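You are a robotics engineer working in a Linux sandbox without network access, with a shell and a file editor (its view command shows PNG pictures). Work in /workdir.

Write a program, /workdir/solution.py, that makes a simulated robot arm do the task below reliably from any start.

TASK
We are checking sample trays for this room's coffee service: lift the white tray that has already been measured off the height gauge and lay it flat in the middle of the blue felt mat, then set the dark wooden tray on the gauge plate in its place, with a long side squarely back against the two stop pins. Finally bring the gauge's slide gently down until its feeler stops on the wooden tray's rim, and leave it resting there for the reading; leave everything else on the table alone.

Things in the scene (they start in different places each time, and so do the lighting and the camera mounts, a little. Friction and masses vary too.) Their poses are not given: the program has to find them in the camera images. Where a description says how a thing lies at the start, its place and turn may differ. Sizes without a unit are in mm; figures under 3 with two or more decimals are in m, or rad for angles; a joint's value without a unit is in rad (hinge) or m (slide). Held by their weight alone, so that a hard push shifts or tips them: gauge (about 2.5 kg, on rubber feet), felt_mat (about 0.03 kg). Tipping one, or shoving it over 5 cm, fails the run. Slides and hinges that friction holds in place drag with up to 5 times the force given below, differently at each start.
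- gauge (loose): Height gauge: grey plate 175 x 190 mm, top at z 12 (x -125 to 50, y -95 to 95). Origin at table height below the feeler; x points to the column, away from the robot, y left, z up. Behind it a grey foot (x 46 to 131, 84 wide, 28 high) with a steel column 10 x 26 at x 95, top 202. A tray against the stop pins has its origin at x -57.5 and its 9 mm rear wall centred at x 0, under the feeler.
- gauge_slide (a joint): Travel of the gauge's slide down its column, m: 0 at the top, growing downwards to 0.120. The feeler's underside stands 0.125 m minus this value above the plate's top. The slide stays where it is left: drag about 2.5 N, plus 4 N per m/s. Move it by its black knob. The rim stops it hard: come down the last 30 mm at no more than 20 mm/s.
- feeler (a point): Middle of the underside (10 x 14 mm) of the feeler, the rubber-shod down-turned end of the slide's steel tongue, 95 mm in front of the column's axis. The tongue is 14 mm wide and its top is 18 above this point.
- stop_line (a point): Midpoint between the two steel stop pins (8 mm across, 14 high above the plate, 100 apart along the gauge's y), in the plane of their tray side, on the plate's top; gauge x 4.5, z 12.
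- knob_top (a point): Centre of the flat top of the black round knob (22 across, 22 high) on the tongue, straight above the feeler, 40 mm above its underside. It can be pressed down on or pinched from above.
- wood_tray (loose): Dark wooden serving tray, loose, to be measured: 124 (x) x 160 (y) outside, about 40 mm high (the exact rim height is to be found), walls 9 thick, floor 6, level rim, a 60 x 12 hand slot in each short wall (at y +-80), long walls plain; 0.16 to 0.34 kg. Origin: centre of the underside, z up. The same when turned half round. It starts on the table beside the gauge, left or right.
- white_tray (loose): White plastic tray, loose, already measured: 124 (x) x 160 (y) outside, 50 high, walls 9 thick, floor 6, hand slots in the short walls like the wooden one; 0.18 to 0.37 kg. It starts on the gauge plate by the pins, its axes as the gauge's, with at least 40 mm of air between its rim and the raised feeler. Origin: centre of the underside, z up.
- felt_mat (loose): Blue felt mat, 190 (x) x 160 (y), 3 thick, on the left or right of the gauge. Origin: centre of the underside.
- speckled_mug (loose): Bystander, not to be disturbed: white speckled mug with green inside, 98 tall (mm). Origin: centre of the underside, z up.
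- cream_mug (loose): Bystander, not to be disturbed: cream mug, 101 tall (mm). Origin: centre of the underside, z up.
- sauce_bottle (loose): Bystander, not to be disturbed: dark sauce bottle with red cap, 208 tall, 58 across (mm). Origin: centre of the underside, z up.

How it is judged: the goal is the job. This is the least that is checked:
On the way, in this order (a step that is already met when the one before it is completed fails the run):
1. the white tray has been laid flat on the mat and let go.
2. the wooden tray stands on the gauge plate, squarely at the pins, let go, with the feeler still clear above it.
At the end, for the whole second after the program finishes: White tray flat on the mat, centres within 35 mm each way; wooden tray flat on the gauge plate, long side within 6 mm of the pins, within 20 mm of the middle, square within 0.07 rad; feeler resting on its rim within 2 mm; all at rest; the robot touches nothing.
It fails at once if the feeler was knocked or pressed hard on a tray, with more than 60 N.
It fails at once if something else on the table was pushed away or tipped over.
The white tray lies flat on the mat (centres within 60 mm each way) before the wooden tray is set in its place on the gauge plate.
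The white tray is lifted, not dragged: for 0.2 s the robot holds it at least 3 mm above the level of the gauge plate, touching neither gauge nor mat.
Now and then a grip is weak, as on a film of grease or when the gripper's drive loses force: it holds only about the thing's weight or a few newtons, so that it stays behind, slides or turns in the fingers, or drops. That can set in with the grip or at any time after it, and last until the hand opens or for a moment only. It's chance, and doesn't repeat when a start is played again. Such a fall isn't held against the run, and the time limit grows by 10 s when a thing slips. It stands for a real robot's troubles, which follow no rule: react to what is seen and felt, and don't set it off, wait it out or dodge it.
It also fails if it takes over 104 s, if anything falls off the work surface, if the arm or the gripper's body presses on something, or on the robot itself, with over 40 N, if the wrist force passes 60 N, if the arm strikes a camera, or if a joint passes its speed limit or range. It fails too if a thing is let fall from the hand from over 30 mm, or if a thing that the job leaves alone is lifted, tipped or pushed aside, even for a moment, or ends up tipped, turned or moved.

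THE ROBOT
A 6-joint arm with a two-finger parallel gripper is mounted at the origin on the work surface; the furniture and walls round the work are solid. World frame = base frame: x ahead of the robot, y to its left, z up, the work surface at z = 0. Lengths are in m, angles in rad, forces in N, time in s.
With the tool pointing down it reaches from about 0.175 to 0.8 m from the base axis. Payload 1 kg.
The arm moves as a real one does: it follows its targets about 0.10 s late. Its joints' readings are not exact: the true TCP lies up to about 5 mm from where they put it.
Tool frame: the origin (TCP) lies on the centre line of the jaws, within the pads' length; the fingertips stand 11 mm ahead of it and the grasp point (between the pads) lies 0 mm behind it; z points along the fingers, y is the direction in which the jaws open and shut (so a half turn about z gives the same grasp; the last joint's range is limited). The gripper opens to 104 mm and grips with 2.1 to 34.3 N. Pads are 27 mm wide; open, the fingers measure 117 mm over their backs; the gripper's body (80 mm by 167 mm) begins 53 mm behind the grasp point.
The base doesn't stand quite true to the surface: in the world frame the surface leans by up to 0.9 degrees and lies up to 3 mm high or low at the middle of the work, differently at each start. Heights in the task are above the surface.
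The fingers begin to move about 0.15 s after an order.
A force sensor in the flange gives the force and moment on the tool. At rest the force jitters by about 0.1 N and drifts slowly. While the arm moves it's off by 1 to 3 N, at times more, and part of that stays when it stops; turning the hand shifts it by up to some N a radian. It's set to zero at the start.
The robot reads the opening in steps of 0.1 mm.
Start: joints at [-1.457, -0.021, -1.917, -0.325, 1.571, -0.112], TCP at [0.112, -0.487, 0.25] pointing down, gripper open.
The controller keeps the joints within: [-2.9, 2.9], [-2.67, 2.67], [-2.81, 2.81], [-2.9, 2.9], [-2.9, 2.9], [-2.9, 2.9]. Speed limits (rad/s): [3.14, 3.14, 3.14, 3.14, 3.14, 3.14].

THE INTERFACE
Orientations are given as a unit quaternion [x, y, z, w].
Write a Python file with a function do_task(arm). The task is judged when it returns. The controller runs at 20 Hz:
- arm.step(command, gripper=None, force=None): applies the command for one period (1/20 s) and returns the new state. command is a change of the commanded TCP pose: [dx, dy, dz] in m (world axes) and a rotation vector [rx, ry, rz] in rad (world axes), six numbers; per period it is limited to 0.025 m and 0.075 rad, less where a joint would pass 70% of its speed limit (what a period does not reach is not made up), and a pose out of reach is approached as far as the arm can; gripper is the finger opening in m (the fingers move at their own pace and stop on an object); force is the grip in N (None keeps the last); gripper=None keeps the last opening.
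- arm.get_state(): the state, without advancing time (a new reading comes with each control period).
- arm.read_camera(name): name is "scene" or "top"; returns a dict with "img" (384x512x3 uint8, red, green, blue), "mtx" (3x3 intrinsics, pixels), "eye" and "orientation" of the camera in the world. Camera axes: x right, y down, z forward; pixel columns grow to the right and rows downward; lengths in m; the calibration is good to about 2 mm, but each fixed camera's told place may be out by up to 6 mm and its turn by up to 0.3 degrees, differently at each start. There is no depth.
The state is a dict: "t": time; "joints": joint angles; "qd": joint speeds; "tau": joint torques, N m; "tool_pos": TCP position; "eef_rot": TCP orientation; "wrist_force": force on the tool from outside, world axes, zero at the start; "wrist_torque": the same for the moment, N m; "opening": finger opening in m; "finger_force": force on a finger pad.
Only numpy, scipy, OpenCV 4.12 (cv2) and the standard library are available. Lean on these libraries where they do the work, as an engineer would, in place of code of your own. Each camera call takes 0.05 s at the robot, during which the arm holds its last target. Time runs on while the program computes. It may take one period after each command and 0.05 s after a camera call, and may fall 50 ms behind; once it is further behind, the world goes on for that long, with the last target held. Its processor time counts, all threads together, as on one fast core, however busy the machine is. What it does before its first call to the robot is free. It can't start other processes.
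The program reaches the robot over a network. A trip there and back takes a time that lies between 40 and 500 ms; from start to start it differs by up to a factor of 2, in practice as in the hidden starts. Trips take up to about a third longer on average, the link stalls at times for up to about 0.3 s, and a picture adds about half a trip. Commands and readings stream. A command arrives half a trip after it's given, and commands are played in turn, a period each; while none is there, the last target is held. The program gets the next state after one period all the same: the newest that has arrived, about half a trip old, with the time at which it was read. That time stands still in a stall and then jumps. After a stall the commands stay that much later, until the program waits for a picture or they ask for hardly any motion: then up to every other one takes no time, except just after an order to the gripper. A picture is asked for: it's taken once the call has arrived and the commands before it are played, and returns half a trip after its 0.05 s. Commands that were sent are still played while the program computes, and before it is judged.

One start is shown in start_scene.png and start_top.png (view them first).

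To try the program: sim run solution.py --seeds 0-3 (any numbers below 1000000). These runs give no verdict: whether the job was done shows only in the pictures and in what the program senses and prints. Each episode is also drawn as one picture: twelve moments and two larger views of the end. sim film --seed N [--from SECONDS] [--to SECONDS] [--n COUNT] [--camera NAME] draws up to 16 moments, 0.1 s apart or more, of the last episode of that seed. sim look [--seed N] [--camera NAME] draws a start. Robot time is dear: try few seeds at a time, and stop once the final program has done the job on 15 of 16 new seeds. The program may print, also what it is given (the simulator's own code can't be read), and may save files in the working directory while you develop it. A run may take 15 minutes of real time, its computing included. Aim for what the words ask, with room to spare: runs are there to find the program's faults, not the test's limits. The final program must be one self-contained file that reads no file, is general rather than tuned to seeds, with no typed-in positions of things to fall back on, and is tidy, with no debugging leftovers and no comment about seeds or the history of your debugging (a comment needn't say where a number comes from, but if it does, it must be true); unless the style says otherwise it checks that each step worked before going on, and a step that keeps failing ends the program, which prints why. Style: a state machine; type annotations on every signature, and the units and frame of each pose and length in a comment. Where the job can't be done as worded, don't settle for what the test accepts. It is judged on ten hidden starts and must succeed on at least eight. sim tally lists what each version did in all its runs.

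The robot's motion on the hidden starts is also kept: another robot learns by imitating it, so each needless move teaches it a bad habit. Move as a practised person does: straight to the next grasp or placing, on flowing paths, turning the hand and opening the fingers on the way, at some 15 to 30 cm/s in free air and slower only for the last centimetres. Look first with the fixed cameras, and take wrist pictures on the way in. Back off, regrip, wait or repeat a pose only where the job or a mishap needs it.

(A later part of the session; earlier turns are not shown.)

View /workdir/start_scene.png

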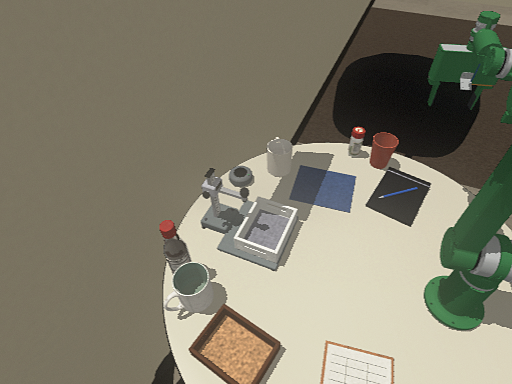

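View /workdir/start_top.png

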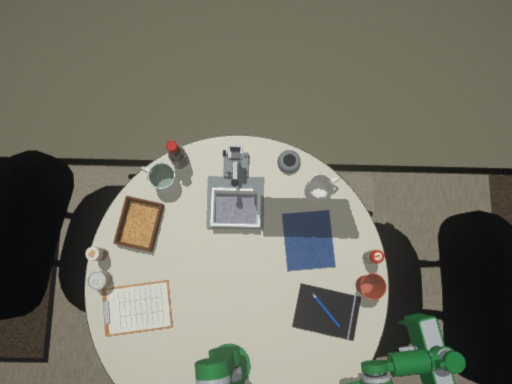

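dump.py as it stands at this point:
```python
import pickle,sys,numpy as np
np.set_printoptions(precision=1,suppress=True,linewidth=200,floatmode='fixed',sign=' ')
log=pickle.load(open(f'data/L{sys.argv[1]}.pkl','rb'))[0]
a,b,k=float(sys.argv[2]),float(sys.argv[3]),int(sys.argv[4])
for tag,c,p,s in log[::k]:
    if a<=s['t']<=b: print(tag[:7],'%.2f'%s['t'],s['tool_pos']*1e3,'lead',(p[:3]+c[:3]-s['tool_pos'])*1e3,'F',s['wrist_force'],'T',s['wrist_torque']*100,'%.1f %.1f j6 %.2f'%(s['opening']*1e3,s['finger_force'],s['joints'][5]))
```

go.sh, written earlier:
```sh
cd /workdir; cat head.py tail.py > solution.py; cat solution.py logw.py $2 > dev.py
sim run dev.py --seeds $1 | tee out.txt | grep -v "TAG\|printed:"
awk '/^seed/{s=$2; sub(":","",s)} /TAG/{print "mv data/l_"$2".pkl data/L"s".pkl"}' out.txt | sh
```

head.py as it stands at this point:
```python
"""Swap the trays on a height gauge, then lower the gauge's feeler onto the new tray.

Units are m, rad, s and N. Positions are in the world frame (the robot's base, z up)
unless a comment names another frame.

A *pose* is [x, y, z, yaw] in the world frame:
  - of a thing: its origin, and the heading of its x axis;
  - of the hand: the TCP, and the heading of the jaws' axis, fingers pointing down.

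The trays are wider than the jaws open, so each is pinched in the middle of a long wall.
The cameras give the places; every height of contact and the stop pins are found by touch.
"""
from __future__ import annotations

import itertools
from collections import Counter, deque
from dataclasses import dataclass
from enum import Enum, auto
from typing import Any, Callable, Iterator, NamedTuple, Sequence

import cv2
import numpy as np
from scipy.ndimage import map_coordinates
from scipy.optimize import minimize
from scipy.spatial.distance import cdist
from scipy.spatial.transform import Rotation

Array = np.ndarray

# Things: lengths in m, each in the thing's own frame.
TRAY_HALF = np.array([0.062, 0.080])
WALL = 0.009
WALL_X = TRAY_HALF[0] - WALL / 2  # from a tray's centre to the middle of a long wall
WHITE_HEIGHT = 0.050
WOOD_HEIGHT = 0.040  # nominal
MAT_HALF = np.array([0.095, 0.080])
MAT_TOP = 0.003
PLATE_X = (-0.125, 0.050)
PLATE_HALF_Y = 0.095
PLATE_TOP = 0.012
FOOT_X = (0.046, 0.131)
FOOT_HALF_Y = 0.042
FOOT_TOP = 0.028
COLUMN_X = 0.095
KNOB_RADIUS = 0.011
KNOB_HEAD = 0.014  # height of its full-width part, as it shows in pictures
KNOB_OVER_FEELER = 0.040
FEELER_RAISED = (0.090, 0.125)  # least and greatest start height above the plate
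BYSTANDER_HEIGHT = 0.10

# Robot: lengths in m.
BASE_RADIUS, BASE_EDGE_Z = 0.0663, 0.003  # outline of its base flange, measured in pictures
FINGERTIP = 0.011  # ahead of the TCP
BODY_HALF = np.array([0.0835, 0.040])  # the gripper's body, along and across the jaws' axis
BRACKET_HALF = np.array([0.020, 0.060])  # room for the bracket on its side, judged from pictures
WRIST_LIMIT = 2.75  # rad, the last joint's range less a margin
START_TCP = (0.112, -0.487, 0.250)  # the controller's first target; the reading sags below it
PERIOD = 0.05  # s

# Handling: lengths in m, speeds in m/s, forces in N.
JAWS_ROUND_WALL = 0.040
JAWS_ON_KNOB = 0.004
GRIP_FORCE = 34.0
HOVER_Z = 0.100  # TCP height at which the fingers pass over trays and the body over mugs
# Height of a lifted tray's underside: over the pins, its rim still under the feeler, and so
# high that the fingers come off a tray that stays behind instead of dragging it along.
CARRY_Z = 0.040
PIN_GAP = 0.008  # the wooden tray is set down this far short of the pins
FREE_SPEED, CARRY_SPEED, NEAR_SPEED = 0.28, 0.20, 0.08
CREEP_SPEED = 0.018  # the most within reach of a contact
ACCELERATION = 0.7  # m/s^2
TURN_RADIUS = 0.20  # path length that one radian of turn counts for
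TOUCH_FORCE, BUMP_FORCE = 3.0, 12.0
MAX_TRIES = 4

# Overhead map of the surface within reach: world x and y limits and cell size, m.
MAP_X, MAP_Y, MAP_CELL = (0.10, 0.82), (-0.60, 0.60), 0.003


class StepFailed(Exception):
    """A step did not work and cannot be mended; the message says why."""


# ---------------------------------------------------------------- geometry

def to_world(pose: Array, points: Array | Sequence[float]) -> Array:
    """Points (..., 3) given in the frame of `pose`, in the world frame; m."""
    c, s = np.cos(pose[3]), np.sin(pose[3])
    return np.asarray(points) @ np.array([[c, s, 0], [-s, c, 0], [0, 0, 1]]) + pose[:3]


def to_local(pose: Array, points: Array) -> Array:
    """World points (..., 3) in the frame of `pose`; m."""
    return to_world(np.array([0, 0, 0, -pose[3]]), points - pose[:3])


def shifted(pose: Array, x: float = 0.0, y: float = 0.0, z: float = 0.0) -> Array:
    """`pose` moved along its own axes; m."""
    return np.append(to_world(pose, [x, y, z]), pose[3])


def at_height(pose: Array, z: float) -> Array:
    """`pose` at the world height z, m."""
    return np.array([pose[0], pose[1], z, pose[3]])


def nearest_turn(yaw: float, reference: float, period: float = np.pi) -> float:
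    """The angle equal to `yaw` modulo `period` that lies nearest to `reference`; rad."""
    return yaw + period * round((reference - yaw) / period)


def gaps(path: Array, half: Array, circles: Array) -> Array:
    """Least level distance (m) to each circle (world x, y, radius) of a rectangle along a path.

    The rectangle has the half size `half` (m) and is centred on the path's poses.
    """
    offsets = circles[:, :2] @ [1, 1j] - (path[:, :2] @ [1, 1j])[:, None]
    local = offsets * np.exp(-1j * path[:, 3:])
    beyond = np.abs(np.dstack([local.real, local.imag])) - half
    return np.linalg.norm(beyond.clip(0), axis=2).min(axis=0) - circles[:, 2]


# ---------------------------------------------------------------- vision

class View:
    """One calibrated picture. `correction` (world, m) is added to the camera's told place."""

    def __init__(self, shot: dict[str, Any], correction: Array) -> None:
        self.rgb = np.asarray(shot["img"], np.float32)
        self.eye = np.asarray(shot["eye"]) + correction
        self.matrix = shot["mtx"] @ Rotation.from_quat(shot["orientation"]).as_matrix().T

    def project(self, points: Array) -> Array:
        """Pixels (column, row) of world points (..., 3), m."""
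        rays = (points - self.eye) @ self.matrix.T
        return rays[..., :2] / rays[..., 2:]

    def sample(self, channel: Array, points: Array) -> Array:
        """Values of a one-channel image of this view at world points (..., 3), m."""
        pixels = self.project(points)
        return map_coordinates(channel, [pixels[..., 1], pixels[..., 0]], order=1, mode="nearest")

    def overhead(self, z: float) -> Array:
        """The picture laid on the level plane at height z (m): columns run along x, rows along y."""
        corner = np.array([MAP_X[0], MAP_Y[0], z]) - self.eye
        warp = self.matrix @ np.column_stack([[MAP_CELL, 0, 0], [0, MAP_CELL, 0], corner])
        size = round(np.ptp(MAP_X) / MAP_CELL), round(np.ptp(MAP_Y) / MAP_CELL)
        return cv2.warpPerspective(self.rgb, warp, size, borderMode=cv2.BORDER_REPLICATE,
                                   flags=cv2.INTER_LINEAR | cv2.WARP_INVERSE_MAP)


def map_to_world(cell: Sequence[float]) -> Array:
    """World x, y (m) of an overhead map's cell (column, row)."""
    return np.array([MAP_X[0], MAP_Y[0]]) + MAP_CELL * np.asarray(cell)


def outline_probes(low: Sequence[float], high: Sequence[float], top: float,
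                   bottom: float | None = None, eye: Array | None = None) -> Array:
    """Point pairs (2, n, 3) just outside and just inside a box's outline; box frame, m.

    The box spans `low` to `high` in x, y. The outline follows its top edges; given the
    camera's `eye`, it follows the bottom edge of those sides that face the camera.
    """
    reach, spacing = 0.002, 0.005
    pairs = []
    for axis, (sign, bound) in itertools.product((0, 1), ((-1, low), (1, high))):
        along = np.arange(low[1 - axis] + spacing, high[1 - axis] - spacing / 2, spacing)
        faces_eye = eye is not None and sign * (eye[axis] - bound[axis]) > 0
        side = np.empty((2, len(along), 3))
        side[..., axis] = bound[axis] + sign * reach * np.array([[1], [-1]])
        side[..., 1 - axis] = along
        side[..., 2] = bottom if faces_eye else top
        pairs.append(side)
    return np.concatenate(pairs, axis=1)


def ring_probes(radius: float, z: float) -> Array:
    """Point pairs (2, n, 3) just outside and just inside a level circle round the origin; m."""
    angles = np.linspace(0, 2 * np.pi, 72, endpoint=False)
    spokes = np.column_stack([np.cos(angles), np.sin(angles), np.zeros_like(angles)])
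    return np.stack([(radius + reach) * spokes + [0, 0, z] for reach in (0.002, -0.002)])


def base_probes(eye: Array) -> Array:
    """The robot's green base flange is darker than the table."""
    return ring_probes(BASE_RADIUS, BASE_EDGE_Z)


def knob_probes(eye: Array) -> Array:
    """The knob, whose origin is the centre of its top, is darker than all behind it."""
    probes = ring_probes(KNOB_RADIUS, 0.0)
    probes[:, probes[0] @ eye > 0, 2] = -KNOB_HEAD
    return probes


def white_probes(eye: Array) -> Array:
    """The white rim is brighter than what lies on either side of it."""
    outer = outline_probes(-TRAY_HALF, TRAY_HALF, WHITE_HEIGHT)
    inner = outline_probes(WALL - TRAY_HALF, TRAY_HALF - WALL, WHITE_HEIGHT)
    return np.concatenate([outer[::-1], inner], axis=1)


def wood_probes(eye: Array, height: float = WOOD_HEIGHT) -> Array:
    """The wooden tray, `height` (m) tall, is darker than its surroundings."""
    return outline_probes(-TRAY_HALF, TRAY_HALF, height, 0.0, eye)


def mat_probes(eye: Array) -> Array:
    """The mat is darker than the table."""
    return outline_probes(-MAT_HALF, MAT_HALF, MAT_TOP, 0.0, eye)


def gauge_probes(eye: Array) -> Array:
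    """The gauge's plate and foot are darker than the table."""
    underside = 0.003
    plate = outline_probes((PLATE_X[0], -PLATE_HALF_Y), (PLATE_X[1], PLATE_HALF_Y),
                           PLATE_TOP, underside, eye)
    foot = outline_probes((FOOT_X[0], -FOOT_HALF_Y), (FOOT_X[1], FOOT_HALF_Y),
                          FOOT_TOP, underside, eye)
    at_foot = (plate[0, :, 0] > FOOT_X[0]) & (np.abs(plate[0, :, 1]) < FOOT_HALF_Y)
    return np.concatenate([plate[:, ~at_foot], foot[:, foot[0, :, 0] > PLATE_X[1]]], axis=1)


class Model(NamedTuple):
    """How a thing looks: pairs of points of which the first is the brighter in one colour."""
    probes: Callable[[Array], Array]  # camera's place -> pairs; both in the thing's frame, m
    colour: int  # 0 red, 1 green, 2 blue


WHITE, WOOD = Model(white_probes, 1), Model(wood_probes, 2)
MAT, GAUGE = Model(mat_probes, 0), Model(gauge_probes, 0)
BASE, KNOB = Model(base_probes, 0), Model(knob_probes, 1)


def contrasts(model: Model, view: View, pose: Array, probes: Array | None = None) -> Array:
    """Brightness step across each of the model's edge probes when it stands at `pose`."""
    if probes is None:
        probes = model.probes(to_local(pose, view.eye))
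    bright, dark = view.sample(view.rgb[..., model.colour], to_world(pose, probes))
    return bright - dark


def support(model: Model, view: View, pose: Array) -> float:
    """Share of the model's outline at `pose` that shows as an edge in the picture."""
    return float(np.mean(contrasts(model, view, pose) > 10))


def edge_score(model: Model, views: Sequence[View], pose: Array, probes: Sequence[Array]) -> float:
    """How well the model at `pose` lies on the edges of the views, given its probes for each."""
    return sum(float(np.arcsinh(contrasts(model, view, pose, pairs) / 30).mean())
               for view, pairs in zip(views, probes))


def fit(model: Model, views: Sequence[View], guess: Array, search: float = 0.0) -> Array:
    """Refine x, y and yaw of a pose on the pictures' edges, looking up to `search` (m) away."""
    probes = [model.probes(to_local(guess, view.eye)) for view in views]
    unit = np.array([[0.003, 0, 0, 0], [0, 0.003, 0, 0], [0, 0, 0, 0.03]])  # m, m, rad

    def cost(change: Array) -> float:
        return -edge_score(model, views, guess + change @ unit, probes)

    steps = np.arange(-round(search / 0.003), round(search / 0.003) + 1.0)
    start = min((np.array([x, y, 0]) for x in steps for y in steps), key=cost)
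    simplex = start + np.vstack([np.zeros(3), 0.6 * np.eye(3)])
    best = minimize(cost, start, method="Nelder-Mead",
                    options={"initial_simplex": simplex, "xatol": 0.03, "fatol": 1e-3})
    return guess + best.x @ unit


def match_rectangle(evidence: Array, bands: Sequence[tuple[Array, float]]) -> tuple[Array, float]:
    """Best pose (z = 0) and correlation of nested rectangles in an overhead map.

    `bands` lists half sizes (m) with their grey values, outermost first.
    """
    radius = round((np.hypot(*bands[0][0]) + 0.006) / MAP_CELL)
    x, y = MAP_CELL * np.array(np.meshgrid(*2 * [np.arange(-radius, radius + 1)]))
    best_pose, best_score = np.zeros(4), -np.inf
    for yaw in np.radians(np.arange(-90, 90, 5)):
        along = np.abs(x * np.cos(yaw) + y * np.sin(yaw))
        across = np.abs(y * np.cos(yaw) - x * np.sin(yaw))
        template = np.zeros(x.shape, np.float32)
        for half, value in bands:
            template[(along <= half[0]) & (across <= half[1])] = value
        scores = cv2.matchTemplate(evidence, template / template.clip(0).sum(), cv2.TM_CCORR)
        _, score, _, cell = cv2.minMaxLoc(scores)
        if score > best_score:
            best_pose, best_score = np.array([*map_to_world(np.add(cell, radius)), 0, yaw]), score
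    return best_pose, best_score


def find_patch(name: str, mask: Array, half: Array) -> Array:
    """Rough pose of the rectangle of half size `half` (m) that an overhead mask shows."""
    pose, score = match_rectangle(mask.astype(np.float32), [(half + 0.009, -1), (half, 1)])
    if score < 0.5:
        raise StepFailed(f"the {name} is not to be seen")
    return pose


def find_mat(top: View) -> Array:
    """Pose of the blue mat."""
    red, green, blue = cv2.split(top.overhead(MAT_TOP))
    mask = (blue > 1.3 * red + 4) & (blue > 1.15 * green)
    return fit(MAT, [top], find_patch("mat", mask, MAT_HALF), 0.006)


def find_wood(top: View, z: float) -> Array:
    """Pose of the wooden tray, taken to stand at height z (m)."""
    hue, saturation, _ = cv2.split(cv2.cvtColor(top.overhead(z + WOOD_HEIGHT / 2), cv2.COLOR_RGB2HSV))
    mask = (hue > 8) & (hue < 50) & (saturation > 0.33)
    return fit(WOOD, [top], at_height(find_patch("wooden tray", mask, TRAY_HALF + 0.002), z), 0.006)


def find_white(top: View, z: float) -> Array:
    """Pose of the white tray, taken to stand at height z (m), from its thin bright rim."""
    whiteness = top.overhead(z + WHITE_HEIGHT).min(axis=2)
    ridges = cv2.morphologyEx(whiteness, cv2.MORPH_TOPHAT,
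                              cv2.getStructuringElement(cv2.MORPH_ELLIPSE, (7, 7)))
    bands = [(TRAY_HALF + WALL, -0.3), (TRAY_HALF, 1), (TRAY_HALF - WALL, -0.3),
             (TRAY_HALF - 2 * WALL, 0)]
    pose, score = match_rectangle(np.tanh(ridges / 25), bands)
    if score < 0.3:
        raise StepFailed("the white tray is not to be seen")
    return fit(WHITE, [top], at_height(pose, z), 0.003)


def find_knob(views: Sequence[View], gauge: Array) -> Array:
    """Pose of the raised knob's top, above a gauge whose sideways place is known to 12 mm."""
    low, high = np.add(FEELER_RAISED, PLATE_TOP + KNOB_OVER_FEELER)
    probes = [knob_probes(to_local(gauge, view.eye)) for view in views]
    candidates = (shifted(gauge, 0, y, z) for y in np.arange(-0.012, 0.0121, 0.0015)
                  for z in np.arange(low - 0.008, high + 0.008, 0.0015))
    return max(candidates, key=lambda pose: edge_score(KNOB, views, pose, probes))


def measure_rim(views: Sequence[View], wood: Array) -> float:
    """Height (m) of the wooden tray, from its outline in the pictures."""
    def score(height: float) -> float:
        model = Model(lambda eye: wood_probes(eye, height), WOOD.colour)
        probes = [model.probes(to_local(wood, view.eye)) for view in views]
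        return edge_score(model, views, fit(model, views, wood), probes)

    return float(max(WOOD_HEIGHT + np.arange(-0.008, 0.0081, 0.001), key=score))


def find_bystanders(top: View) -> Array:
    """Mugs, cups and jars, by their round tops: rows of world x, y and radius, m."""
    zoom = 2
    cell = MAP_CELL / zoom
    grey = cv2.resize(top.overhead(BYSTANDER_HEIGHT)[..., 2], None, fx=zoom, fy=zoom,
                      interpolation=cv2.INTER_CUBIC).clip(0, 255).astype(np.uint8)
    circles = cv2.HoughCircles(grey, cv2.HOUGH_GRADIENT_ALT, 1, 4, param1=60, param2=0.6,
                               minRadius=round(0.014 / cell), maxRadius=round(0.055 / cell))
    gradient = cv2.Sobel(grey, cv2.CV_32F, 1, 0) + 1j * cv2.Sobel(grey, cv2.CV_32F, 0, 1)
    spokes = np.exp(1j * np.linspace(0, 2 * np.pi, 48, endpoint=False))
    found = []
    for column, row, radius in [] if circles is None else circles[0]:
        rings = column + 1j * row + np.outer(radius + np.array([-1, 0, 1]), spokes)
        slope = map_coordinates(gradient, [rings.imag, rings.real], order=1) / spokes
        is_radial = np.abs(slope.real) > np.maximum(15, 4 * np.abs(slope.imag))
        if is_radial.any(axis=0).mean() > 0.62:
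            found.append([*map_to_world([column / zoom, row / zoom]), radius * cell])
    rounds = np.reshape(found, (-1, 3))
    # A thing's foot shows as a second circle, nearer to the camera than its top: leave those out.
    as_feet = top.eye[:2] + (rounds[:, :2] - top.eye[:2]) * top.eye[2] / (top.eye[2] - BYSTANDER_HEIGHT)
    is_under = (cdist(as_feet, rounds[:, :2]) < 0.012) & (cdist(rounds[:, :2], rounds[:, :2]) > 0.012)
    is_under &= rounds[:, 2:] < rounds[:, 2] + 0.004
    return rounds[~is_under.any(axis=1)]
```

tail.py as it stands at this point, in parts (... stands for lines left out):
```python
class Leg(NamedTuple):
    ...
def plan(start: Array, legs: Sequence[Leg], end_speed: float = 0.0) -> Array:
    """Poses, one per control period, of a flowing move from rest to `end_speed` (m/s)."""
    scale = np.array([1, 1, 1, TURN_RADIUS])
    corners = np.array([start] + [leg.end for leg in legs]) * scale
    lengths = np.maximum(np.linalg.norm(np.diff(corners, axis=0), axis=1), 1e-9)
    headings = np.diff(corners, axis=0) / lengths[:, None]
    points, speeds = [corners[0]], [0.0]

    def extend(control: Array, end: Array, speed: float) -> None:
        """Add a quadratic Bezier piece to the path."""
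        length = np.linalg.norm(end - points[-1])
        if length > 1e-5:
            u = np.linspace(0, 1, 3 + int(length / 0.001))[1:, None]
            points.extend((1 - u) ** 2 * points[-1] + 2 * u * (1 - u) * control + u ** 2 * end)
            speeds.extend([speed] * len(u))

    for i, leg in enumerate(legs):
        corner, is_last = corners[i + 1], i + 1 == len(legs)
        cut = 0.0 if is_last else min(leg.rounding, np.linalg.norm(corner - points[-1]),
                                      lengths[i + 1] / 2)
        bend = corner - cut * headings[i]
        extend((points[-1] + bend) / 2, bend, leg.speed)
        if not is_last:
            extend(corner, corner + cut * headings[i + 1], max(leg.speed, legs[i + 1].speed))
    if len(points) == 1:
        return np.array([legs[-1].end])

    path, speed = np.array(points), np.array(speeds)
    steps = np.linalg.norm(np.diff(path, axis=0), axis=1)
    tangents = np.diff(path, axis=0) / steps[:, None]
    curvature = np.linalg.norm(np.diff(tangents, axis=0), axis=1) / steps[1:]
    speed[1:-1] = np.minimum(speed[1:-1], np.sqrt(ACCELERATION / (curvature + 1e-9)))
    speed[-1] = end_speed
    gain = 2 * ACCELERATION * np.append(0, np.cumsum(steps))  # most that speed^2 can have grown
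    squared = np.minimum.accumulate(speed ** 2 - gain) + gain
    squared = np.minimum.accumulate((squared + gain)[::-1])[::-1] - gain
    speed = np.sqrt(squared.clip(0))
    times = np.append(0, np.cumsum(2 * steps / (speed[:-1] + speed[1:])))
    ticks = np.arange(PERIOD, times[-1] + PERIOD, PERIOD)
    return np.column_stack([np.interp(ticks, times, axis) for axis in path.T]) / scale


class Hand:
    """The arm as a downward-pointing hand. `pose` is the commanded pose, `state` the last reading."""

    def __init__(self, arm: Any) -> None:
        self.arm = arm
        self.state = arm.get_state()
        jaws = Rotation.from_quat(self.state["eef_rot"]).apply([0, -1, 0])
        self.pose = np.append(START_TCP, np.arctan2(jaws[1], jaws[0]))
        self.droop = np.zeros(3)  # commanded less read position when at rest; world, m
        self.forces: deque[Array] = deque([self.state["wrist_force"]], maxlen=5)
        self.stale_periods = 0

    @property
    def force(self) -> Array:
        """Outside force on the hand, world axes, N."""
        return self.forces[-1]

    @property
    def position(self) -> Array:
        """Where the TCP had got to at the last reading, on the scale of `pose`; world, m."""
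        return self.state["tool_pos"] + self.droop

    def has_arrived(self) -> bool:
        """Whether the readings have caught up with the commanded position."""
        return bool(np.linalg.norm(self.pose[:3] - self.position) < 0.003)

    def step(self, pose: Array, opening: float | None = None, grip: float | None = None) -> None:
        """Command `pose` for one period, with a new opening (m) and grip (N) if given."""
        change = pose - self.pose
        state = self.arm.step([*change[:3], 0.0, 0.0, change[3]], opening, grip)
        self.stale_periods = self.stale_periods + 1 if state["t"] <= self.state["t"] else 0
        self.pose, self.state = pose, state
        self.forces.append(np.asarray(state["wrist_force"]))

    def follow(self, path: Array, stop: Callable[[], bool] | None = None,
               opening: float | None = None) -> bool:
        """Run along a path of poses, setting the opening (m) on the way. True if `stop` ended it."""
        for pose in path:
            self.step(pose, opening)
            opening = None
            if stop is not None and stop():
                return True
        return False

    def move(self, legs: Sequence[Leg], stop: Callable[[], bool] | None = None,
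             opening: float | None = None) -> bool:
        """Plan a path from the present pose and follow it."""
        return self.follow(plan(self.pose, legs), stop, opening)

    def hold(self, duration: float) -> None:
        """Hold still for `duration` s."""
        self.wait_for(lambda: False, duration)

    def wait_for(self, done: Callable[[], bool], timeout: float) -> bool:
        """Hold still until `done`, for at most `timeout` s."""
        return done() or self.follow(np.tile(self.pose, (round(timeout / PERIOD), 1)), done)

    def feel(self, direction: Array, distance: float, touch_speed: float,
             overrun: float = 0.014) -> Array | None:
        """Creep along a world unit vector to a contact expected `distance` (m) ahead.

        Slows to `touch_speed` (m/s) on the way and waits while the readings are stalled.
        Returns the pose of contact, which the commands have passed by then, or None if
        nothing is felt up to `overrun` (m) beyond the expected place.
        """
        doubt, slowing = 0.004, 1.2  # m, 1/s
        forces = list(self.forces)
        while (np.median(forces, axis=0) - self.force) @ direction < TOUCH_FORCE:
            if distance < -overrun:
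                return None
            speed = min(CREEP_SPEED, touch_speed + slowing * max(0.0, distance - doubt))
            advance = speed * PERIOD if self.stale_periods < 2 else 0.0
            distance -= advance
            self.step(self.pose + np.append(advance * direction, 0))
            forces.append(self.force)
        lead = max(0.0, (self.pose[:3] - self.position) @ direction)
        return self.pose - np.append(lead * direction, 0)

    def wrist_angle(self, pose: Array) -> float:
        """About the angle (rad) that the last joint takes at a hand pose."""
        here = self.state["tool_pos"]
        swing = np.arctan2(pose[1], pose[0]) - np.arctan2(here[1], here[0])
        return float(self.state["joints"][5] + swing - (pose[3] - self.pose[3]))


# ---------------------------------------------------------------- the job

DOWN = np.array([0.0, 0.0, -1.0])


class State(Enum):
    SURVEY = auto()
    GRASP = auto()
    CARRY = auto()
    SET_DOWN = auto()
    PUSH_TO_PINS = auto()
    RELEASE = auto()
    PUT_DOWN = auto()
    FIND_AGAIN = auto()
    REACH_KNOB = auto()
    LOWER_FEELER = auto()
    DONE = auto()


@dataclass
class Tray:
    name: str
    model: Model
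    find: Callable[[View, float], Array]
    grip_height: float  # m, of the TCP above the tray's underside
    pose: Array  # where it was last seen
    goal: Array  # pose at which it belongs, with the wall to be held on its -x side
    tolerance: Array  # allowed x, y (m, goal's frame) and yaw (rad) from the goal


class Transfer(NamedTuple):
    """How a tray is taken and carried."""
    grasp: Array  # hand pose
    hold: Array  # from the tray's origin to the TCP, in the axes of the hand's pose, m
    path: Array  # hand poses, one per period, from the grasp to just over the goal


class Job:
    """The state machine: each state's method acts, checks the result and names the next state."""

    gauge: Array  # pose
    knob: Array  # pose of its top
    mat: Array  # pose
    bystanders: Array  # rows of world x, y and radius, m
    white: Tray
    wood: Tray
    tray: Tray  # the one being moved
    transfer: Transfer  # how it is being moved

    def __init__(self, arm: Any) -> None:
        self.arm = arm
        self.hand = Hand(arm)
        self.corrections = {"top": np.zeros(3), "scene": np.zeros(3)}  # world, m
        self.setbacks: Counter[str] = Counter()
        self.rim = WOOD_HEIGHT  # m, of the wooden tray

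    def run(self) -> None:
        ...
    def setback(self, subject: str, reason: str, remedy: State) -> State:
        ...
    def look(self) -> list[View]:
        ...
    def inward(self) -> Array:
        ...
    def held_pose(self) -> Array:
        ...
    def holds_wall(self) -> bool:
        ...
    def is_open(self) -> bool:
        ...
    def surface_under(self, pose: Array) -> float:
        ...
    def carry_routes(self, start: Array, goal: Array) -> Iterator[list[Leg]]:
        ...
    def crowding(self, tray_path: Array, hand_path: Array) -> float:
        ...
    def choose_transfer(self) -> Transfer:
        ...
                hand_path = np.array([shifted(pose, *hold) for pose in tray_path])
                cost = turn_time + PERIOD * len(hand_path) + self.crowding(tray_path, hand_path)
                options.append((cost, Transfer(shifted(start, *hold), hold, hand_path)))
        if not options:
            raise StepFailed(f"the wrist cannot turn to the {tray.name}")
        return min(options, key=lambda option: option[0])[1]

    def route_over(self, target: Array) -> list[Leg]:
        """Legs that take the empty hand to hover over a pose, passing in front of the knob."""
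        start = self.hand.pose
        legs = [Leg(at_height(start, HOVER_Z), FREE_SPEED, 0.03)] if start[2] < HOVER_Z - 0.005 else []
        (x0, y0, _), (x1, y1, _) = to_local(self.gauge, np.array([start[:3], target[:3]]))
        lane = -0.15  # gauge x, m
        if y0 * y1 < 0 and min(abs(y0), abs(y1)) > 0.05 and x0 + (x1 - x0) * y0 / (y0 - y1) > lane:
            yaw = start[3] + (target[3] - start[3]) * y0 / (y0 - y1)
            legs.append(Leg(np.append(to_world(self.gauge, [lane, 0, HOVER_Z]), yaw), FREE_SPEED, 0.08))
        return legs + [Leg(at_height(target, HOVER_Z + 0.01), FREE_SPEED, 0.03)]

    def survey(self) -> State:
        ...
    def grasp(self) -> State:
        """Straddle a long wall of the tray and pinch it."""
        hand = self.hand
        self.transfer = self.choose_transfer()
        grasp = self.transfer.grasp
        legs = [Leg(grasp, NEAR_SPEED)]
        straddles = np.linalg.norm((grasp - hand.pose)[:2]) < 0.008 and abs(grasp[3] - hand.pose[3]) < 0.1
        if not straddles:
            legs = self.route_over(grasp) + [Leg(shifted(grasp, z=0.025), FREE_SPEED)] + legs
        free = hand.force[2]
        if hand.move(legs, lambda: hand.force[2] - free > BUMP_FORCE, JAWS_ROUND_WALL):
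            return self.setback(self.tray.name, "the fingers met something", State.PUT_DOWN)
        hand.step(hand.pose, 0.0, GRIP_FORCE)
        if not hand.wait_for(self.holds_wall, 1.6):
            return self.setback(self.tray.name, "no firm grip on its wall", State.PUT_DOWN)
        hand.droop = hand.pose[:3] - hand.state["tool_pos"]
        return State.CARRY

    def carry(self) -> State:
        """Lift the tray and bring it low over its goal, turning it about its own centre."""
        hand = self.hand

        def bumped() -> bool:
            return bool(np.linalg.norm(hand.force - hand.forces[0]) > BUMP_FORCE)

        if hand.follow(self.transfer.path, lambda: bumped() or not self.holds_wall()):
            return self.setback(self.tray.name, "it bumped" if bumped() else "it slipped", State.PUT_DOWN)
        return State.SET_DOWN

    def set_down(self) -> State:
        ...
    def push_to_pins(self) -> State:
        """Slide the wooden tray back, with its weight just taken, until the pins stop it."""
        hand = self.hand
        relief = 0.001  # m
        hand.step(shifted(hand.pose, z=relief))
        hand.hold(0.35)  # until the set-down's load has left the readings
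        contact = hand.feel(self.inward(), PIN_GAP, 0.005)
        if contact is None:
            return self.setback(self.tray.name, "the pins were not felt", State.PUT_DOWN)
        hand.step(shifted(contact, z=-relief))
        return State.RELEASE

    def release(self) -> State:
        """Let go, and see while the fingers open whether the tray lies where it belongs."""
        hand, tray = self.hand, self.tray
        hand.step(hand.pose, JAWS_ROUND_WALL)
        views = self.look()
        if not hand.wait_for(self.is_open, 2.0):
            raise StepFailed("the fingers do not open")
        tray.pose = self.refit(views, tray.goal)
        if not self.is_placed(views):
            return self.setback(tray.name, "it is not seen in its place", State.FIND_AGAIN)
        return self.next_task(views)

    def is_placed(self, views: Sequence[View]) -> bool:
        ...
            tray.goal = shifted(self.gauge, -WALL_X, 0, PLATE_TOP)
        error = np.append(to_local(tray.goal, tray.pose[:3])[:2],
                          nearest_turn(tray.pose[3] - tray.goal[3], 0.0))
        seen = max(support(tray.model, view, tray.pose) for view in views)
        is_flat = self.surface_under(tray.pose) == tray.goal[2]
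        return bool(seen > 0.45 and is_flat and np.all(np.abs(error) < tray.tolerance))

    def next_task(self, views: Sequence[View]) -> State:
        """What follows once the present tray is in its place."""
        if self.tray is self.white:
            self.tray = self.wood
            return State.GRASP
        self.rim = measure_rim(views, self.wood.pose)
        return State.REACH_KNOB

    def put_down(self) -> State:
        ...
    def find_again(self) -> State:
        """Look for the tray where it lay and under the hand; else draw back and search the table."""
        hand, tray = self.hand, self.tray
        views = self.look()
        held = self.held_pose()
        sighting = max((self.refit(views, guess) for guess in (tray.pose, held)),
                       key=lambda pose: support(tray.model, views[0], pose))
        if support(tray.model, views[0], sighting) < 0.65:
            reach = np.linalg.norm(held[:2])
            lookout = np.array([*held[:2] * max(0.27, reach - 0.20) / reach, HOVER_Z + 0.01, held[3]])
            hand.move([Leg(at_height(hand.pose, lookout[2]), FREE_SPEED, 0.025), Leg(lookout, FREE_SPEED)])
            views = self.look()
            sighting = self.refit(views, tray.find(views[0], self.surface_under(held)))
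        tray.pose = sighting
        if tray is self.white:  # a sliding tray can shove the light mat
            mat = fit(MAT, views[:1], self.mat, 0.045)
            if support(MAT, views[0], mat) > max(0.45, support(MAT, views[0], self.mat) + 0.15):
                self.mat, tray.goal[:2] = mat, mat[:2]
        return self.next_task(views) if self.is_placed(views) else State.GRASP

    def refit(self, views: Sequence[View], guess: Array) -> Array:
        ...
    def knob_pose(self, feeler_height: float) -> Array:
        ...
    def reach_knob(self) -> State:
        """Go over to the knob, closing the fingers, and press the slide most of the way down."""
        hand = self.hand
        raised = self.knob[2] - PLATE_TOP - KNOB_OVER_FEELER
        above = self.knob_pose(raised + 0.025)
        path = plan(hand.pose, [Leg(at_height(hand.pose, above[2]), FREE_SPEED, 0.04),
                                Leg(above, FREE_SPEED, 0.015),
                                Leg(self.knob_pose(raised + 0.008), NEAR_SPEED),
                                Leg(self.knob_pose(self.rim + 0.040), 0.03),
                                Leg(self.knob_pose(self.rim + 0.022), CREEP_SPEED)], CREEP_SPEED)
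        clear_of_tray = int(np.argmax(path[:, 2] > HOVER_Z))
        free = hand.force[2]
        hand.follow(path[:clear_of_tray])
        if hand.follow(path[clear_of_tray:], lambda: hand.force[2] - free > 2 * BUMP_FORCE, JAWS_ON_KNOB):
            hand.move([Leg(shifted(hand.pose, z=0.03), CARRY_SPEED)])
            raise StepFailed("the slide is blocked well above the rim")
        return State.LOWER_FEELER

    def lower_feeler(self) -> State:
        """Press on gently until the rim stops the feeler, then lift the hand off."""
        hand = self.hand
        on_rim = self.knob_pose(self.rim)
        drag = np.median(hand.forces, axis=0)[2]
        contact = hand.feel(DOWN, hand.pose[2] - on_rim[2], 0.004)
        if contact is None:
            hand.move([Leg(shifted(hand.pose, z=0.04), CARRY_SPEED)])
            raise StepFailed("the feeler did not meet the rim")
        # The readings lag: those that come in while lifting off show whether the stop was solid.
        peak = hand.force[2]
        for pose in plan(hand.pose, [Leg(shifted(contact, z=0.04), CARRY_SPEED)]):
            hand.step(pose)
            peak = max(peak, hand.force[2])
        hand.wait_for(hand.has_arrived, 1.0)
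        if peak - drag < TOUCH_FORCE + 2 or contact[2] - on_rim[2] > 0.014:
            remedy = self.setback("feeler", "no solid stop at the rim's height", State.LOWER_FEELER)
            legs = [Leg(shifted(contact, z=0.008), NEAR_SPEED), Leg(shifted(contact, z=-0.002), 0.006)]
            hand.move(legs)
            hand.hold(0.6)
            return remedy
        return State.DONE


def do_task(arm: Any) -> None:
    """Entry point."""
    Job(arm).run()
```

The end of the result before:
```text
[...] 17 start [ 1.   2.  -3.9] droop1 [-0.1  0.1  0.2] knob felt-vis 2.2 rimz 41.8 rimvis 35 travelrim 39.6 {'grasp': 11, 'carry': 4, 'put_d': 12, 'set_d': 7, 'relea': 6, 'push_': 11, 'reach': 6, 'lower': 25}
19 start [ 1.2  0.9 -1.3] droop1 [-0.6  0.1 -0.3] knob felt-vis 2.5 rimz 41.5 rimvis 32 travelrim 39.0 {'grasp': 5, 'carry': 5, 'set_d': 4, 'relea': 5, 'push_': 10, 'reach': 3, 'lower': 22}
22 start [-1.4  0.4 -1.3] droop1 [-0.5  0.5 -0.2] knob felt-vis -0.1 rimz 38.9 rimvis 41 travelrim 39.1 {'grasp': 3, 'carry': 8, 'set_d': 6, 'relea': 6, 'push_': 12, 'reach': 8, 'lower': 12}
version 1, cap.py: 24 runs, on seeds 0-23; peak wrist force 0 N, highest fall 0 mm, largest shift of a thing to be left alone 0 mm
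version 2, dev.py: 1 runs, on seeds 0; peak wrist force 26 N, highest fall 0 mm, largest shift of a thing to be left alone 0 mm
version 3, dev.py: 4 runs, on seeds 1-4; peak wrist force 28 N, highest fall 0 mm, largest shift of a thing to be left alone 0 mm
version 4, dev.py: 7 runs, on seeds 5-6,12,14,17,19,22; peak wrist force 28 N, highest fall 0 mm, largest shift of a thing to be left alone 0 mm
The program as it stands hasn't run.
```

```bash
cd /workdir; python dump.py 17 4.2 5.4 1; echo; python dump.py 17 8.5 9.4 2; echo; python dump.py 12 14.1 16.6 2; python - <<'E'
import pickle,numpy as np
np.set_printoptions(precision=1,suppress=True,linewidth=200)
for sd in (1,2,3,4,5,6,12,14,17,19,22):
    log=pickle.load(open(f'/workdir/data/L{sd}.pkl','rb'))[0]
    T=[l[0] for l in log];F=np.array([l[3]['wrist_force'] for l in log]);P=np.array([l[3]['tool_pos'] for l in log])*1e3
    I=[i for i in range(1,len(T)) if T[i]=='carry' and T[i-1]!='carry'];p=[i for i in range(len(T)) if T[i]=='push_to_pins']
    print(sd,[F[i+3]-F[i-4] for i in I],'push',(P[p[-1]]-log[p[0]][2][:3]*1e3)[0].round(1),'setdown z',[P[i,2].round(1) for i in range(len(T)-1) if T[i]=='set_down'!=T[i+1]])
E
```

```text
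grasp 4.21 [393.3 -29.6  52.4] lead [ 0.8 -0.4 -1.4] F [ 1.1  0.2  0.5] T [ 0.1  6.2 -1.4] 40.0 0.0 j6 1.39
grasp 4.27 [393.5 -29.5  51.1] lead [ 0.6 -0.5 -0.1] F [ 0.8  0.3  0.9] T [ 1.8  6.8 -1.4] 40.0 0.0 j6 1.39
grasp 4.32 [393.7 -29.5  50.8] lead [ 0.4 -0.5  0.2] F [ 1.2  0.2  0.5] T [ 0.8  6.5 -0.4] 40.0 0.0 j6 1.39
grasp 4.38 [393.8 -29.5  50.7] lead [ 0.3 -0.5  0.3] F [ 1.2 -0.0  1.3] T [ 0.5  6.9 -1.5] 40.0 0.0 j6 1.39
grasp 4.42 [393.8 -29.6  50.7] lead [ 0.3 -0.4  0.3] F [ 1.1 -0.1  1.3] T [ 0.8  7.1 -0.9] 35.3 0.0 j6 1.39
grasp 4.47 [393.8 -29.7  50.6] lead [ 0.2 -0.3  0.4] F [ 0.9  0.0  0.6] T [ 0.9  5.1 -0.3] 24.4 0.0 j6 1.39
grasp 4.51 [393.8 -29.8  50.6] lead [ 0.3 -0.2  0.4] F [ 0.8 -0.2  0.8] T [ 1.7  4.6 -1.1] 13.4 0.0 j6 1.39
grasp 4.53 [393.9 -29.9  50.7] lead [ 0.1 -0.1  0.3] F [ 9.3 -2.5 -6.7] T [ -26.5 -119.0  -30.7] 8.9 34.3 j6 1.39
carry 4.58 [394.1 -30.1  50.8] lead [-0.1  0.1  1.1] F [ 0.5 -0.0  1.0] T [ -2.5 -13.0  -0.5] 8.8 33.9 j6 1.39
carry 4.67 [394.1 -30.0  50.8] lead [-0.0 -0.0  3.7] F [ 0.4 -0.1  1.2] T [ -2.3 -18.3  -1.5] 8.8 33.9 j6 1.39
carry 4.72 [394.1 -30.0  50.8] lead [-0.0  0.0  7.7] F [ 0.3 -0.1  1.6] T [ -3.2 -14.8  -0.1] 8.8 33.9 j6 1.39
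carry 4.77 [394.1 -30.0  50.7] lead [-0.0  0.0 11.7] F [ 0.1 -0.1  1.6] T [ -1.2 -13.6   1.0] 8.8 33.9 j6 1.39
put_dow 4.77 [394.1 -30.0  50.7] lead [-0.0  0.0 11.7] F [ 0.1 -0.1  1.6] T [ -1.2 -13.6   1.0] 8.8 33.9 j6 1.39
put_dow 4.81 [394.1 -30.0  50.7] lead [-0.0  0.0 11.7] F [-0.2  0.0  1.7] T [ -0.8 -10.5  -0.6] 8.8 33.9 j6 1.39
put_dow 4.90 [394.1 -30.0  50.7] lead [-0.0  0.0 11.8] F [-0.1  0.0  1.8] T [-1.2 -9.1  0.7] 8.8 34.0 j6 1.39
put_dow 4.97 [394.1 -30.0  50.7] lead [  0.0   0.0  11.7] F [ 1.6  0.1  0.8] T [ -8.7 -38.3  -0.9] 8.8 33.9 j6 1.39
put_dow 5.02 [393.4 -30.3  51.4] lead [  0.7   0.2  11.0] F [ 1.6  0.3 -0.6] T [ -6.1 -18.0  -2.1] 8.8 33.9 j6 1.39
put_dow 5.03 [393.2 -30.3  51.6] lead [  0.9   0.3  10.8] F [ 1.6  0.0 -0.8] T [ -5.7 -11.3  -2.1] 8.8 33.9 j6 1.39
put_dow 5.07 [391.9 -30.1  52.7] lead [ 2.2  0.1  9.7] F [ 1.0  0.4 -2.4] T [ 1.7 21.9 -2.1] 8.8 34.0 j6 1.39
put_dow 5.17 [392.2 -30.0  58.7] lead [ 1.9  0.0  3.7] F [ 0.8 -0.0 -1.3] T [-0.1 12.5 -2.8] 8.8 34.0 j6 1.39
put_dow 5.22 [392.8 -30.2  60.2] lead [ 1.3  0.2  2.2] F [ 0.6 -0.3 -1.3] T [  2.5  11.7   0.6] 8.8 34.0 j6 1.39
put_dow 5.27 [392.8 -30.2  60.6] lead [ 1.2  0.2  1.0] F [ 0.2 -0.4 -2.4] T [  1.6  14.6   1.8] 8.8 34.0 j6 1.39
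put_dow 5.33 [392.9 -30.2  60.8] lead [ 1.2  0.2 -0.1] F [ 0.6  0.0 -2.5] T [ 1.2 13.9 -1.1] 8.8 34.0 j6 1.39
put_dow 5.38 [393.1 -30.2  61.0] lead [ 1.0  0.2 -1.2] F [ 0.5  0.1 -2.6] T [  2.1  13.3   0.3] 8.8 34.0 j6 1.39

grasp 8.58 [394.6 -31.2  49.2] lead [ 1.2 -0.3  1.8] F [ 0.4  0.1  0.3] T [-0.1  0.9 -0.8] 40.0 0.0 j6 1.38
grasp 8.67 [394.9 -31.4  49.6] lead [ 0.9 -0.1  1.4] F [ 0.2  0.2  0.4] T [-2.1  1.2 -3.2] 30.2 0.0 j6 1.38
grasp 8.78 [395.6 -31.8  50.3] lead [ 0.2  0.3  0.7] F [ 0.1  0.2  1.1] T [ 0.3 -2.8 -1.1] 8.8 33.9 j6 1.38
carry 8.88 [395.7 -32.0  50.4] lead [ 0.1  0.4  4.1] F [ 1.3  0.1  0.2] T [ -2.1 -11.1  -1.8] 8.8 33.9 j6 1.38
carry 8.99 [395.7 -31.7  50.4] lead [  0.1   0.2  12.0] F [ 0.8  0.1  0.1] T [-2.8 -8.9 -2.7] 8.8 33.9 j6 1.38
carry 9.10 [395.7 -31.7  50.5] lead [  0.1   0.2  20.0] F [ 1.0 -0.4  0.1] T [-1.1 -7.6 -0.7] 8.8 33.9 j6 1.38
carry 9.20 [395.0 -31.6  51.1] lead [ 0.3 -2.1 26.1] F [ 0.9  0.9 -2.0] T [-1.9  4.9 -3.8] 8.8 34.0 j6 1.38
carry 9.29 [393.9 -31.5  54.8] lead [ -0.1 -10.1  24.2] F [ 1.0  0.1 -3.0] T [ 2.3 17.9 -1.9] 8.8 34.0 j6 1.38
carry 9.40 [394.6 -31.7  63.4] lead [ -3.7 -24.6  15.6] F [ 0.5 -0.7 -1.6] T [-0.9 14.4 -1.4] 8.8 34.0 j6 1.38

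grasp 14.10 [ 410.7  225.2   27.7] lead [-0.1  0.4  0.3] F [ 1.9 -0.8  0.9] T [ 9.0  6.1 -6.7] 13.4 0.0 j6 -0.02
carry 14.21 [ 410.8  225.0   27.7] lead [-0.2  0.6  1.2] F [ 1.6 -1.0  0.6] T [-11.0  -3.8  -4.7] 8.8 34.0 j6 -0.02
carry 14.30 [ 410.8  225.0   27.7] lead [-0.2  0.6  7.7] F [ 1.4 -0.8  0.7] T [-10.4  -4.7  -4.8] 8.8 34.0 j6 -0.02
carry 14.41 [ 410.8  225.0   27.7] lead [-0.2  0.6 15.7] F [ 1.4 -1.3  1.2] T [-17.3  -1.6  -5.4] 8.9 18.9 j6 -0.01
carry 14.52 [ 410.7  225.0   27.7] lead [-0.1  0.5 23.7] F [ 2.4 -0.9  0.2] T [-11.9 -22.9  -6.8] 8.9 18.7 j6 -0.01
carry 14.62 [ 409.1  224.9   31.0] lead [  1.5   0.7  28.4] F [ 1.6 -0.5 -1.8] T [-3.9  0.7 -7.0] 8.9 18.7 j6 -0.02
carry 14.72 [ 408.6  224.8   37.9] lead [ 1.4 -0.6 28.3] F [ 1.4 -0.3 -1.4] T [ 0.5  2.6 -6.0] 8.9 18.7 j6 -0.02
carry 14.79 [ 408.9  225.0   44.3] lead [-0.9 -5.4 23.7] F [ 1.5 -0.8 -1.4] T [ 3.6  6.1 -5.7] 8.7 18.7 j6 -0.02
carry 14.92 [ 410.2  225.5   55.9] lead [ -6.2 -14.6  12.1] F [ 0.9 -1.7  0.4] T [ 6.9  3.6 -4.0] 1.8 0.0 j6 -0.02
put_dow 15.02 [ 410.2  225.3   63.9] lead [ -6.1 -14.5   4.1] F [ 1.5 -1.8 -0.5] T [ 7.7  6.1 -5.8] 0.4 0.0 j6 -0.02
put_dow 15.12 [ 409.3  223.7   68.6] lead [ -5.2 -12.8  -0.6] F [ 1.4 -0.0  0.1] T [ 6.1  4.1 -6.0] 0.4 0.0 j6 0.00
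put_dow 15.19 [ 406.3  218.9   68.7] lead [-2.2 -8.0 -0.7] F [ 1.5 -0.5 -0.5] T [ 6.9  5.3 -5.2] 0.4 0.0 j6 0.03
put_dow 15.32 [ 404.6  211.7   68.3] lead [-0.6 -0.8 -0.3] F [ 1.9 -1.0  0.3] T [ 8.1  8.9 -7.2] 0.4 0.0 j6 0.07
put_dow 15.41 [ 404.6  210.7   68.1] lead [-0.5  0.2 -0.1] F [ 1.5 -0.6  0.1] T [ 0.1  4.8 -4.6] 0.4 0.0 j6 0.07
put_dow 15.52 [ 404.3  210.6   67.9] lead [-0.3  0.3  0.1] F [ 1.4 -0.6  0.3] T [ 6.5  4.9 -5.7] 0.4 0.0 j6 0.07
put_dow 15.62 [ 404.2  210.6   67.8] lead [-0.2  0.3  0.2] F [ 1.5 -0.4  0.4] T [ 3.9  4.4 -4.9] 0.4 0.0 j6 0.07
put_dow 15.72 [ 404.1  210.6   67.7] lead [-0.1  0.3  0.3] F [ 1.7 -0.7  0.4] T [ 4.3  4.2 -5.5] 12.1 0.0 j6 0.07
put_dow 15.81 [ 404.1  210.6   67.7] lead [-0.0  0.3  0.3] F [ 1.3 -0.5  0.3] T [ 4.7  3.8 -5.3] 33.6 0.0 j6 0.07
1 [array([-1.2,  0.1,  3.5]), array([-0.3,  0.6,  1.3]), array([0.2, 0.2, 1. ])] push 9.8 setdown z [np.float64(42.7), np.float64(40.5)]
2 [array([-0.4,  0.3,  1.4]), array([0.5, 0.5, 1.4])] push 10.6 setdown z [np.float64(44.3), np.float64(42.9)]
3 [array([ 0.5, -0.7,  1.4]), array([ 0.3, -0.4,  1.6])] push 9.7 setdown z [np.float64(42.4), np.float64(42.7)]
4 [array([0.6, 0.3, 0.9]), array([-0.7,  0.5,  1.4])] push 8.3 setdown z [np.float64(41.9), np.float64(40.2)]
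5 [array([-0.7,  0.2,  0.8]), array([ 0.2, -0.2,  2.3])] push 10.1 setdown z [np.float64(45.5), np.float64(42.4)]
6 [array([-2.4,  0.9,  3.1]), array([0.5, 0. , 1.7])] push 7.5 setdown z [np.float64(43.3), np.float64(40.6)]
12 [array([ 0.1, -0.9,  1.1]), array([-0.6, -0.3,  0.3]), array([ 0.4, -0.9,  0.3])] push 10.1 setdown z [np.float64(42.5), np.float64(43.2)]
14 [array([-1. , -0.1,  2.1]), array([-0.6, -0.5, -0.1])] push 11.2 setdown z [np.float64(40.4), np.float64(38.1)]
17 [array([-1. ,  0. ,  0.3]), array([ 0.3,  0.2, -0.2]), array([ 0.1, -0.2,  1.2])] push 8.6 setdown z [np.float64(37.9), np.float64(37.0)]
19 [array([-0.3, -0.2,  2.1]), array([ 0.9, -0.3, -0.6])] push 11.0 setdown z [np.float64(39.1), np.float64(39.8)]
22 [array([-1.1, -0.1,  4.2]), array([ 0.1, -0.5,  2.8])] push 11.0 setdown z [np.float64(43.8), np.float64(40.8)]
```

```bash
cd /workdir; python - <<'E'
h=open('head.py').read()
i=h.index('def measure_rim');j=h.index('def find_bystanders');h=h[:i]+h[j:]
h=h.replace('''def wood_probes(eye: Array, height: float = WOOD_HEIGHT) -> Array:
    """The wooden tray, `height` (m) tall, is darker than its surroundings."""
    return outline_probes(-TRAY_HALF, TRAY_HALF, height, 0.0, eye)''','''def wood_probes(eye: Array) -> Array:
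    """The wooden tray is darker than its surroundings."""
    return outline_probes(-TRAY_HALF, TRAY_HALF, WOOD_HEIGHT, 0.0, eye)''')
h=h.replace("0.040  # nominal","0.040  # roughly; the feeler finds the rim by touch").replace("PIN_GAP = 0.008","PIN_GAP = 0.007")
open('head.py','w').write(h)
s=open('tail.py').read()
def sub(a,b,new):
    global s
    i=s.index(a);j=s.index(b,i);s=s[:i]+new+s[j:]
def rep(a,b):
    global s
    assert a in s,a
    s=s.replace(a,b)
rep("        self.rim = WOOD_HEIGHT  # m, of the wooden tray\n","")
rep("        self.rim = measure_rim(views, self.wood.pose)\n","")
rep("self.rim","WOOD_HEIGHT")
rep("def next_task(self, views: Sequence[View])","def next_task(self)");rep("next_task(views)","next_task()")
sub("\n        def bumped","        return State.SET_DOWN",'''        if hand.follow(self.transfer.path, lambda: hand.has_bumped() or not self.holds_wall()):
            reason = "it bumped into something" if self.holds_wall() else "the grip gave way"
            return self.setback(self.tray.name, reason, State.PUT_DOWN)
''')
rep('''    def step(self, pose''','''    def has_bumped(self) -> bool:
        """Whether the force has jumped within the last two periods."""
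        return bool(np.linalg.norm(self.force - np.median(list(self.forces)[:3], axis=0)) > BUMP_FORCE)

    def step(self, pose''')
rep("overrun: float = 0.014) ->","overrun: float = 0.014, drag: Array | None = None) ->")
rep('''        Slows to `touch_speed`''','''        Contact is a rise of resistance over the usual force on the way, or over `drag` (world, N).
        Slows to `touch_speed`''')
rep('''        while (np.median(forces, axis=0) - self.force) @ direction < TOUCH_FORCE:''','''
        def resistance() -> float:
            usual = np.median(forces, axis=0) if drag is None else drag
            return float((usual - self.force) @ direction)

        while resistance() < TOUCH_FORCE:''')
rep('''well above the rim")
''','''well above the rim")
        self.drag = np.median(hand.forces, axis=0)
''')
rep("    transfer: Transfer  # how it is being moved\n","    transfer: Transfer  # how it is being moved\n    drag: Array  # force read while the slide runs freely; world, N\n")
sub("        drag = np.median(hand.forces, axis=0)[2]","\n\ndef do_task",'''        contact = hand.feel(DOWN, hand.pose[2] - on_rim[2], 0.004, drag=self.drag)
        # The readings lag: those that come in while lifting off show whether the stop was solid.
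        peak = hand.force[2]
        for pose in plan(hand.pose, [Leg(shifted(hand.pose, z=0.04), CARRY_SPEED)]):
            hand.step(pose)
            peak = max(peak, hand.force[2])
        hand.wait_for(hand.has_arrived, 1.0)
        if contact is None:
            raise StepFailed("the feeler did not meet the rim")
        if peak - self.drag[2] < 1.5 * TOUCH_FORCE or contact[2] - on_rim[2] > 0.012:
            return self.setback("feeler", "no solid stop at the rim's height", State.LOWER_FEELER)
        print("Done: the white tray is on the mat and the feeler rests on the wooden tray's rim.")
        return State.DONE
''')
sub("        legs = [Leg(grasp, NEAR_SPEED)]","        free = hand.force[2]","        legs = self.route_to(grasp)\n")
sub("    def route_over","        legs = [Leg(at_height(start, HOVER_Z)",'''    def route_to(self, target: Array) -> list[Leg]:
        """Legs that take the empty hand down onto a grasp pose, passing in front of the knob."""
        start = self.hand.pose
        descent = [Leg(shifted(target, z=0.025), FREE_SPEED), Leg(target, NEAR_SPEED)]
        aside = np.linalg.norm((target - start) * [1, 1, 0, TRAY_HALF[1]])  # m, counting the turn
        if aside < 0.008:  # the fingers already straddle the wall
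            return descent[1:]
        if aside < 0.08 and start[2] > target[2] + 0.027:  # close by, fingertips above the rim
            return [Leg(shifted(target, z=0.038), CARRY_SPEED, 0.008)] + descent
''')
rep("FREE_SPEED, 0.03)]\n\n    def survey","FREE_SPEED, 0.03)] + descent\n\n    def survey")
rep('''        self.transfer = self.choose_transfer()
        grasp = self.transfer.grasp
        legs = self.route_to(grasp)''','''        self.transfer = self.choose_transfer()
        legs = self.route_to(self.transfer.grasp)''')
rep('''        hand.step(shifted(hand.pose, z=relief))
        hand.hold(0.35)  # until the set-down's load has left the readings
''','''        loaded, touched = hand.force[2], hand.state["t"]
        hand.step(shifted(hand.pose, z=relief))
        hand.wait_for(lambda: hand.state["t"] > touched + 0.3 and hand.force[2] < loaded, 0.8)
''')
sub("    def hold(self","    def wait_for","")
open('tail.py','w').write(s)
E
cat > inj.py <<'E'

_step=_Spy.step
def _inj(s,c,g=None,f=None):
    j=s.job
    if s.tag=='carry':
        done=s.__dict__.setdefault('done',set());n=s.__dict__['n']=s.__dict__.get('n',0)+1
        frac=np.random.default_rng(int(s.shots[0][2]['eye'][0]*1e6)+len(j.tray.name)).uniform(.3,.8)
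        if j.tray.name not in done and n>frac*len(j.transfer.path):
            done.add(j.tray.name);g,f=0.0,2.1;print(' inject',j.tray.name,round(frac,2))
    else: s.n=0
    return _step(s,c,g,f)
_Spy.step=_inj
E
sh go.sh 7-9 inj.py; sim tally | tail -2
```

```text
seed 7: ran (48.64 s, 0.26 s of it while the program computed)
  peaks (forces smoothed over 0.04 s; joint_speed as a share of its limit): {'wrist_N': 24.29, 'joint_speed': 0.41}
     inject white tray 0.41
    5.7 s, white tray: the grip gave way; trying again.
     placed? white tray False [24.1 93.   4.2] yaw -0.054 [0.82, 0.37] gauge moved [0. 0. 0. 0.]
     inject wooden tray 0.48
    20.4 s, wooden tray: the grip gave way; trying again.
     placed? wooden tray False [-57.2  99.7  -4.8] yaw 0.600 [0.85, 0.89] gauge moved [0.1 0.  0.  0.9]
    25.9 s, wooden tray: the grip gave way; trying again.
     placed? wooden tray False [-47.4  64.9   0. ] yaw 0.412 [0.85, 0.77] gauge moved [-0.2 -0.2  0.   1.5]
    Done: the white tray is on the mat and the feeler rests on the wooden tray's rim.
     END white [-2.   5.5] 0.92 wood [0.9 1.8] -0.006 gauge-knob0 [0.6 2. ] knobz 92
    survey@0.0 grasp@0.0 carry@4.6 put_down@5.7 find_again@8.9 grasp@8.9 carry@10.6 set_down@11.9 release@13.9 grasp@15.1 carry@18.7 put_down@20.4 find_again@23.4 grasp@23.4 carry@25.1 put_down@25.9 find_again@29.0 grasp@29.0 carry@30.7 set_down@32.1 push_to_pins@34.4 release@37.2 reach_knob@38.2 lower_feeler@42.5
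seed 8: ran (44.99 s, 0.24 s of it while the program computed)
  peaks (forces smoothed over 0.04 s; joint_speed as a share of its limit): {'wrist_N': 32.33, 'joint_speed': 0.48}
     inject white tray 0.48
    6.3 s, white tray: the grip gave way; trying again.
     placed? white tray False [  8.  -36.2   4.2] yaw 0.037 [0.84, 0.58] gauge moved [0. 0. 0. 0.]
     inject wooden tray 0.57
    21.6 s, wooden tray: the grip gave way; trying again.
     placed? wooden tray False [-35.7 -46.1   0. ] yaw -0.355 [0.85, 0.58] gauge moved [-0.3  0.   0.  -0.8]
    Done: the white tray is on the mat and the feeler rests on the wooden tray's rim.
     END white [-1.4 -2.8] 0.89 wood [1.6 0.7] 0.008 gauge-knob0 [-1.  -0.1] knobz 91
    survey@0.0 grasp@0.0 carry@5.0 put_down@6.3 find_again@9.8 grasp@9.8 carry@11.8 set_down@12.9 release@14.4 grasp@15.6 carry@19.4 put_down@21.6 find_again@24.5 grasp@24.5 carry@26.4 set_down@27.7 push_to_pins@29.9 release@32.5 reach_knob@33.6 lower_feeler@38.2
seed 9: ran (44.18 s, 0.24 s of it while the program computed)
  peaks (forces smoothed over 0.04 s; joint_speed as a share of its limit): {'wrist_N': 18.93, 'joint_speed': 0.4}
     inject white tray 0.52
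    5.9 s, white tray: the grip gave way; trying again.
     placed? white tray False [  6.1 -51.5   0. ] yaw 0.013 [0.83, 0.66] gauge moved [0. 0. 0. 0.]
     inject wooden tray 0.33
    20.5 s, wooden tray: the grip gave way; trying again.
     placed? wooden tray False [ -42.8 -170.3   -4.8] yaw -0.506 [0.84, 0.6] gauge moved [-0.9  0.2  0.  -4.9]
    Done: the white tray is on the mat and the feeler rests on the wooden tray's rim.
     END white [0.  0.1] 0.89 wood [0.9 0.9] -0.001 gauge-knob0 [-1.4  0.2] knobz 91
    survey@0.0 grasp@0.0 carry@4.5 put_down@5.9 find_again@9.3 grasp@9.3 carry@11.1 set_down@12.3 release@14.5 grasp@15.6 carry@19.4 put_down@20.5 find_again@23.8 grasp@23.8 carry@25.7 set_down@27.6 push_to_pins@29.5 release@32.4 reach_knob@33.4 lower_feeler@37.9
seed 7 drawn, picture: /workdir/pics/film_39_7.png
seed 8 drawn, picture: /workdir/pics/film_39_8.png
seed 9 drawn, picture: /workdir/pics/film_39_9.png
3 run
version 5, dev.py: 3 runs, on seeds 7-9; peak wrist force 32 N, highest fall 1 mm, largest shift of a thing to be left alone 0 mm
The program as it stands hasn't run.
```

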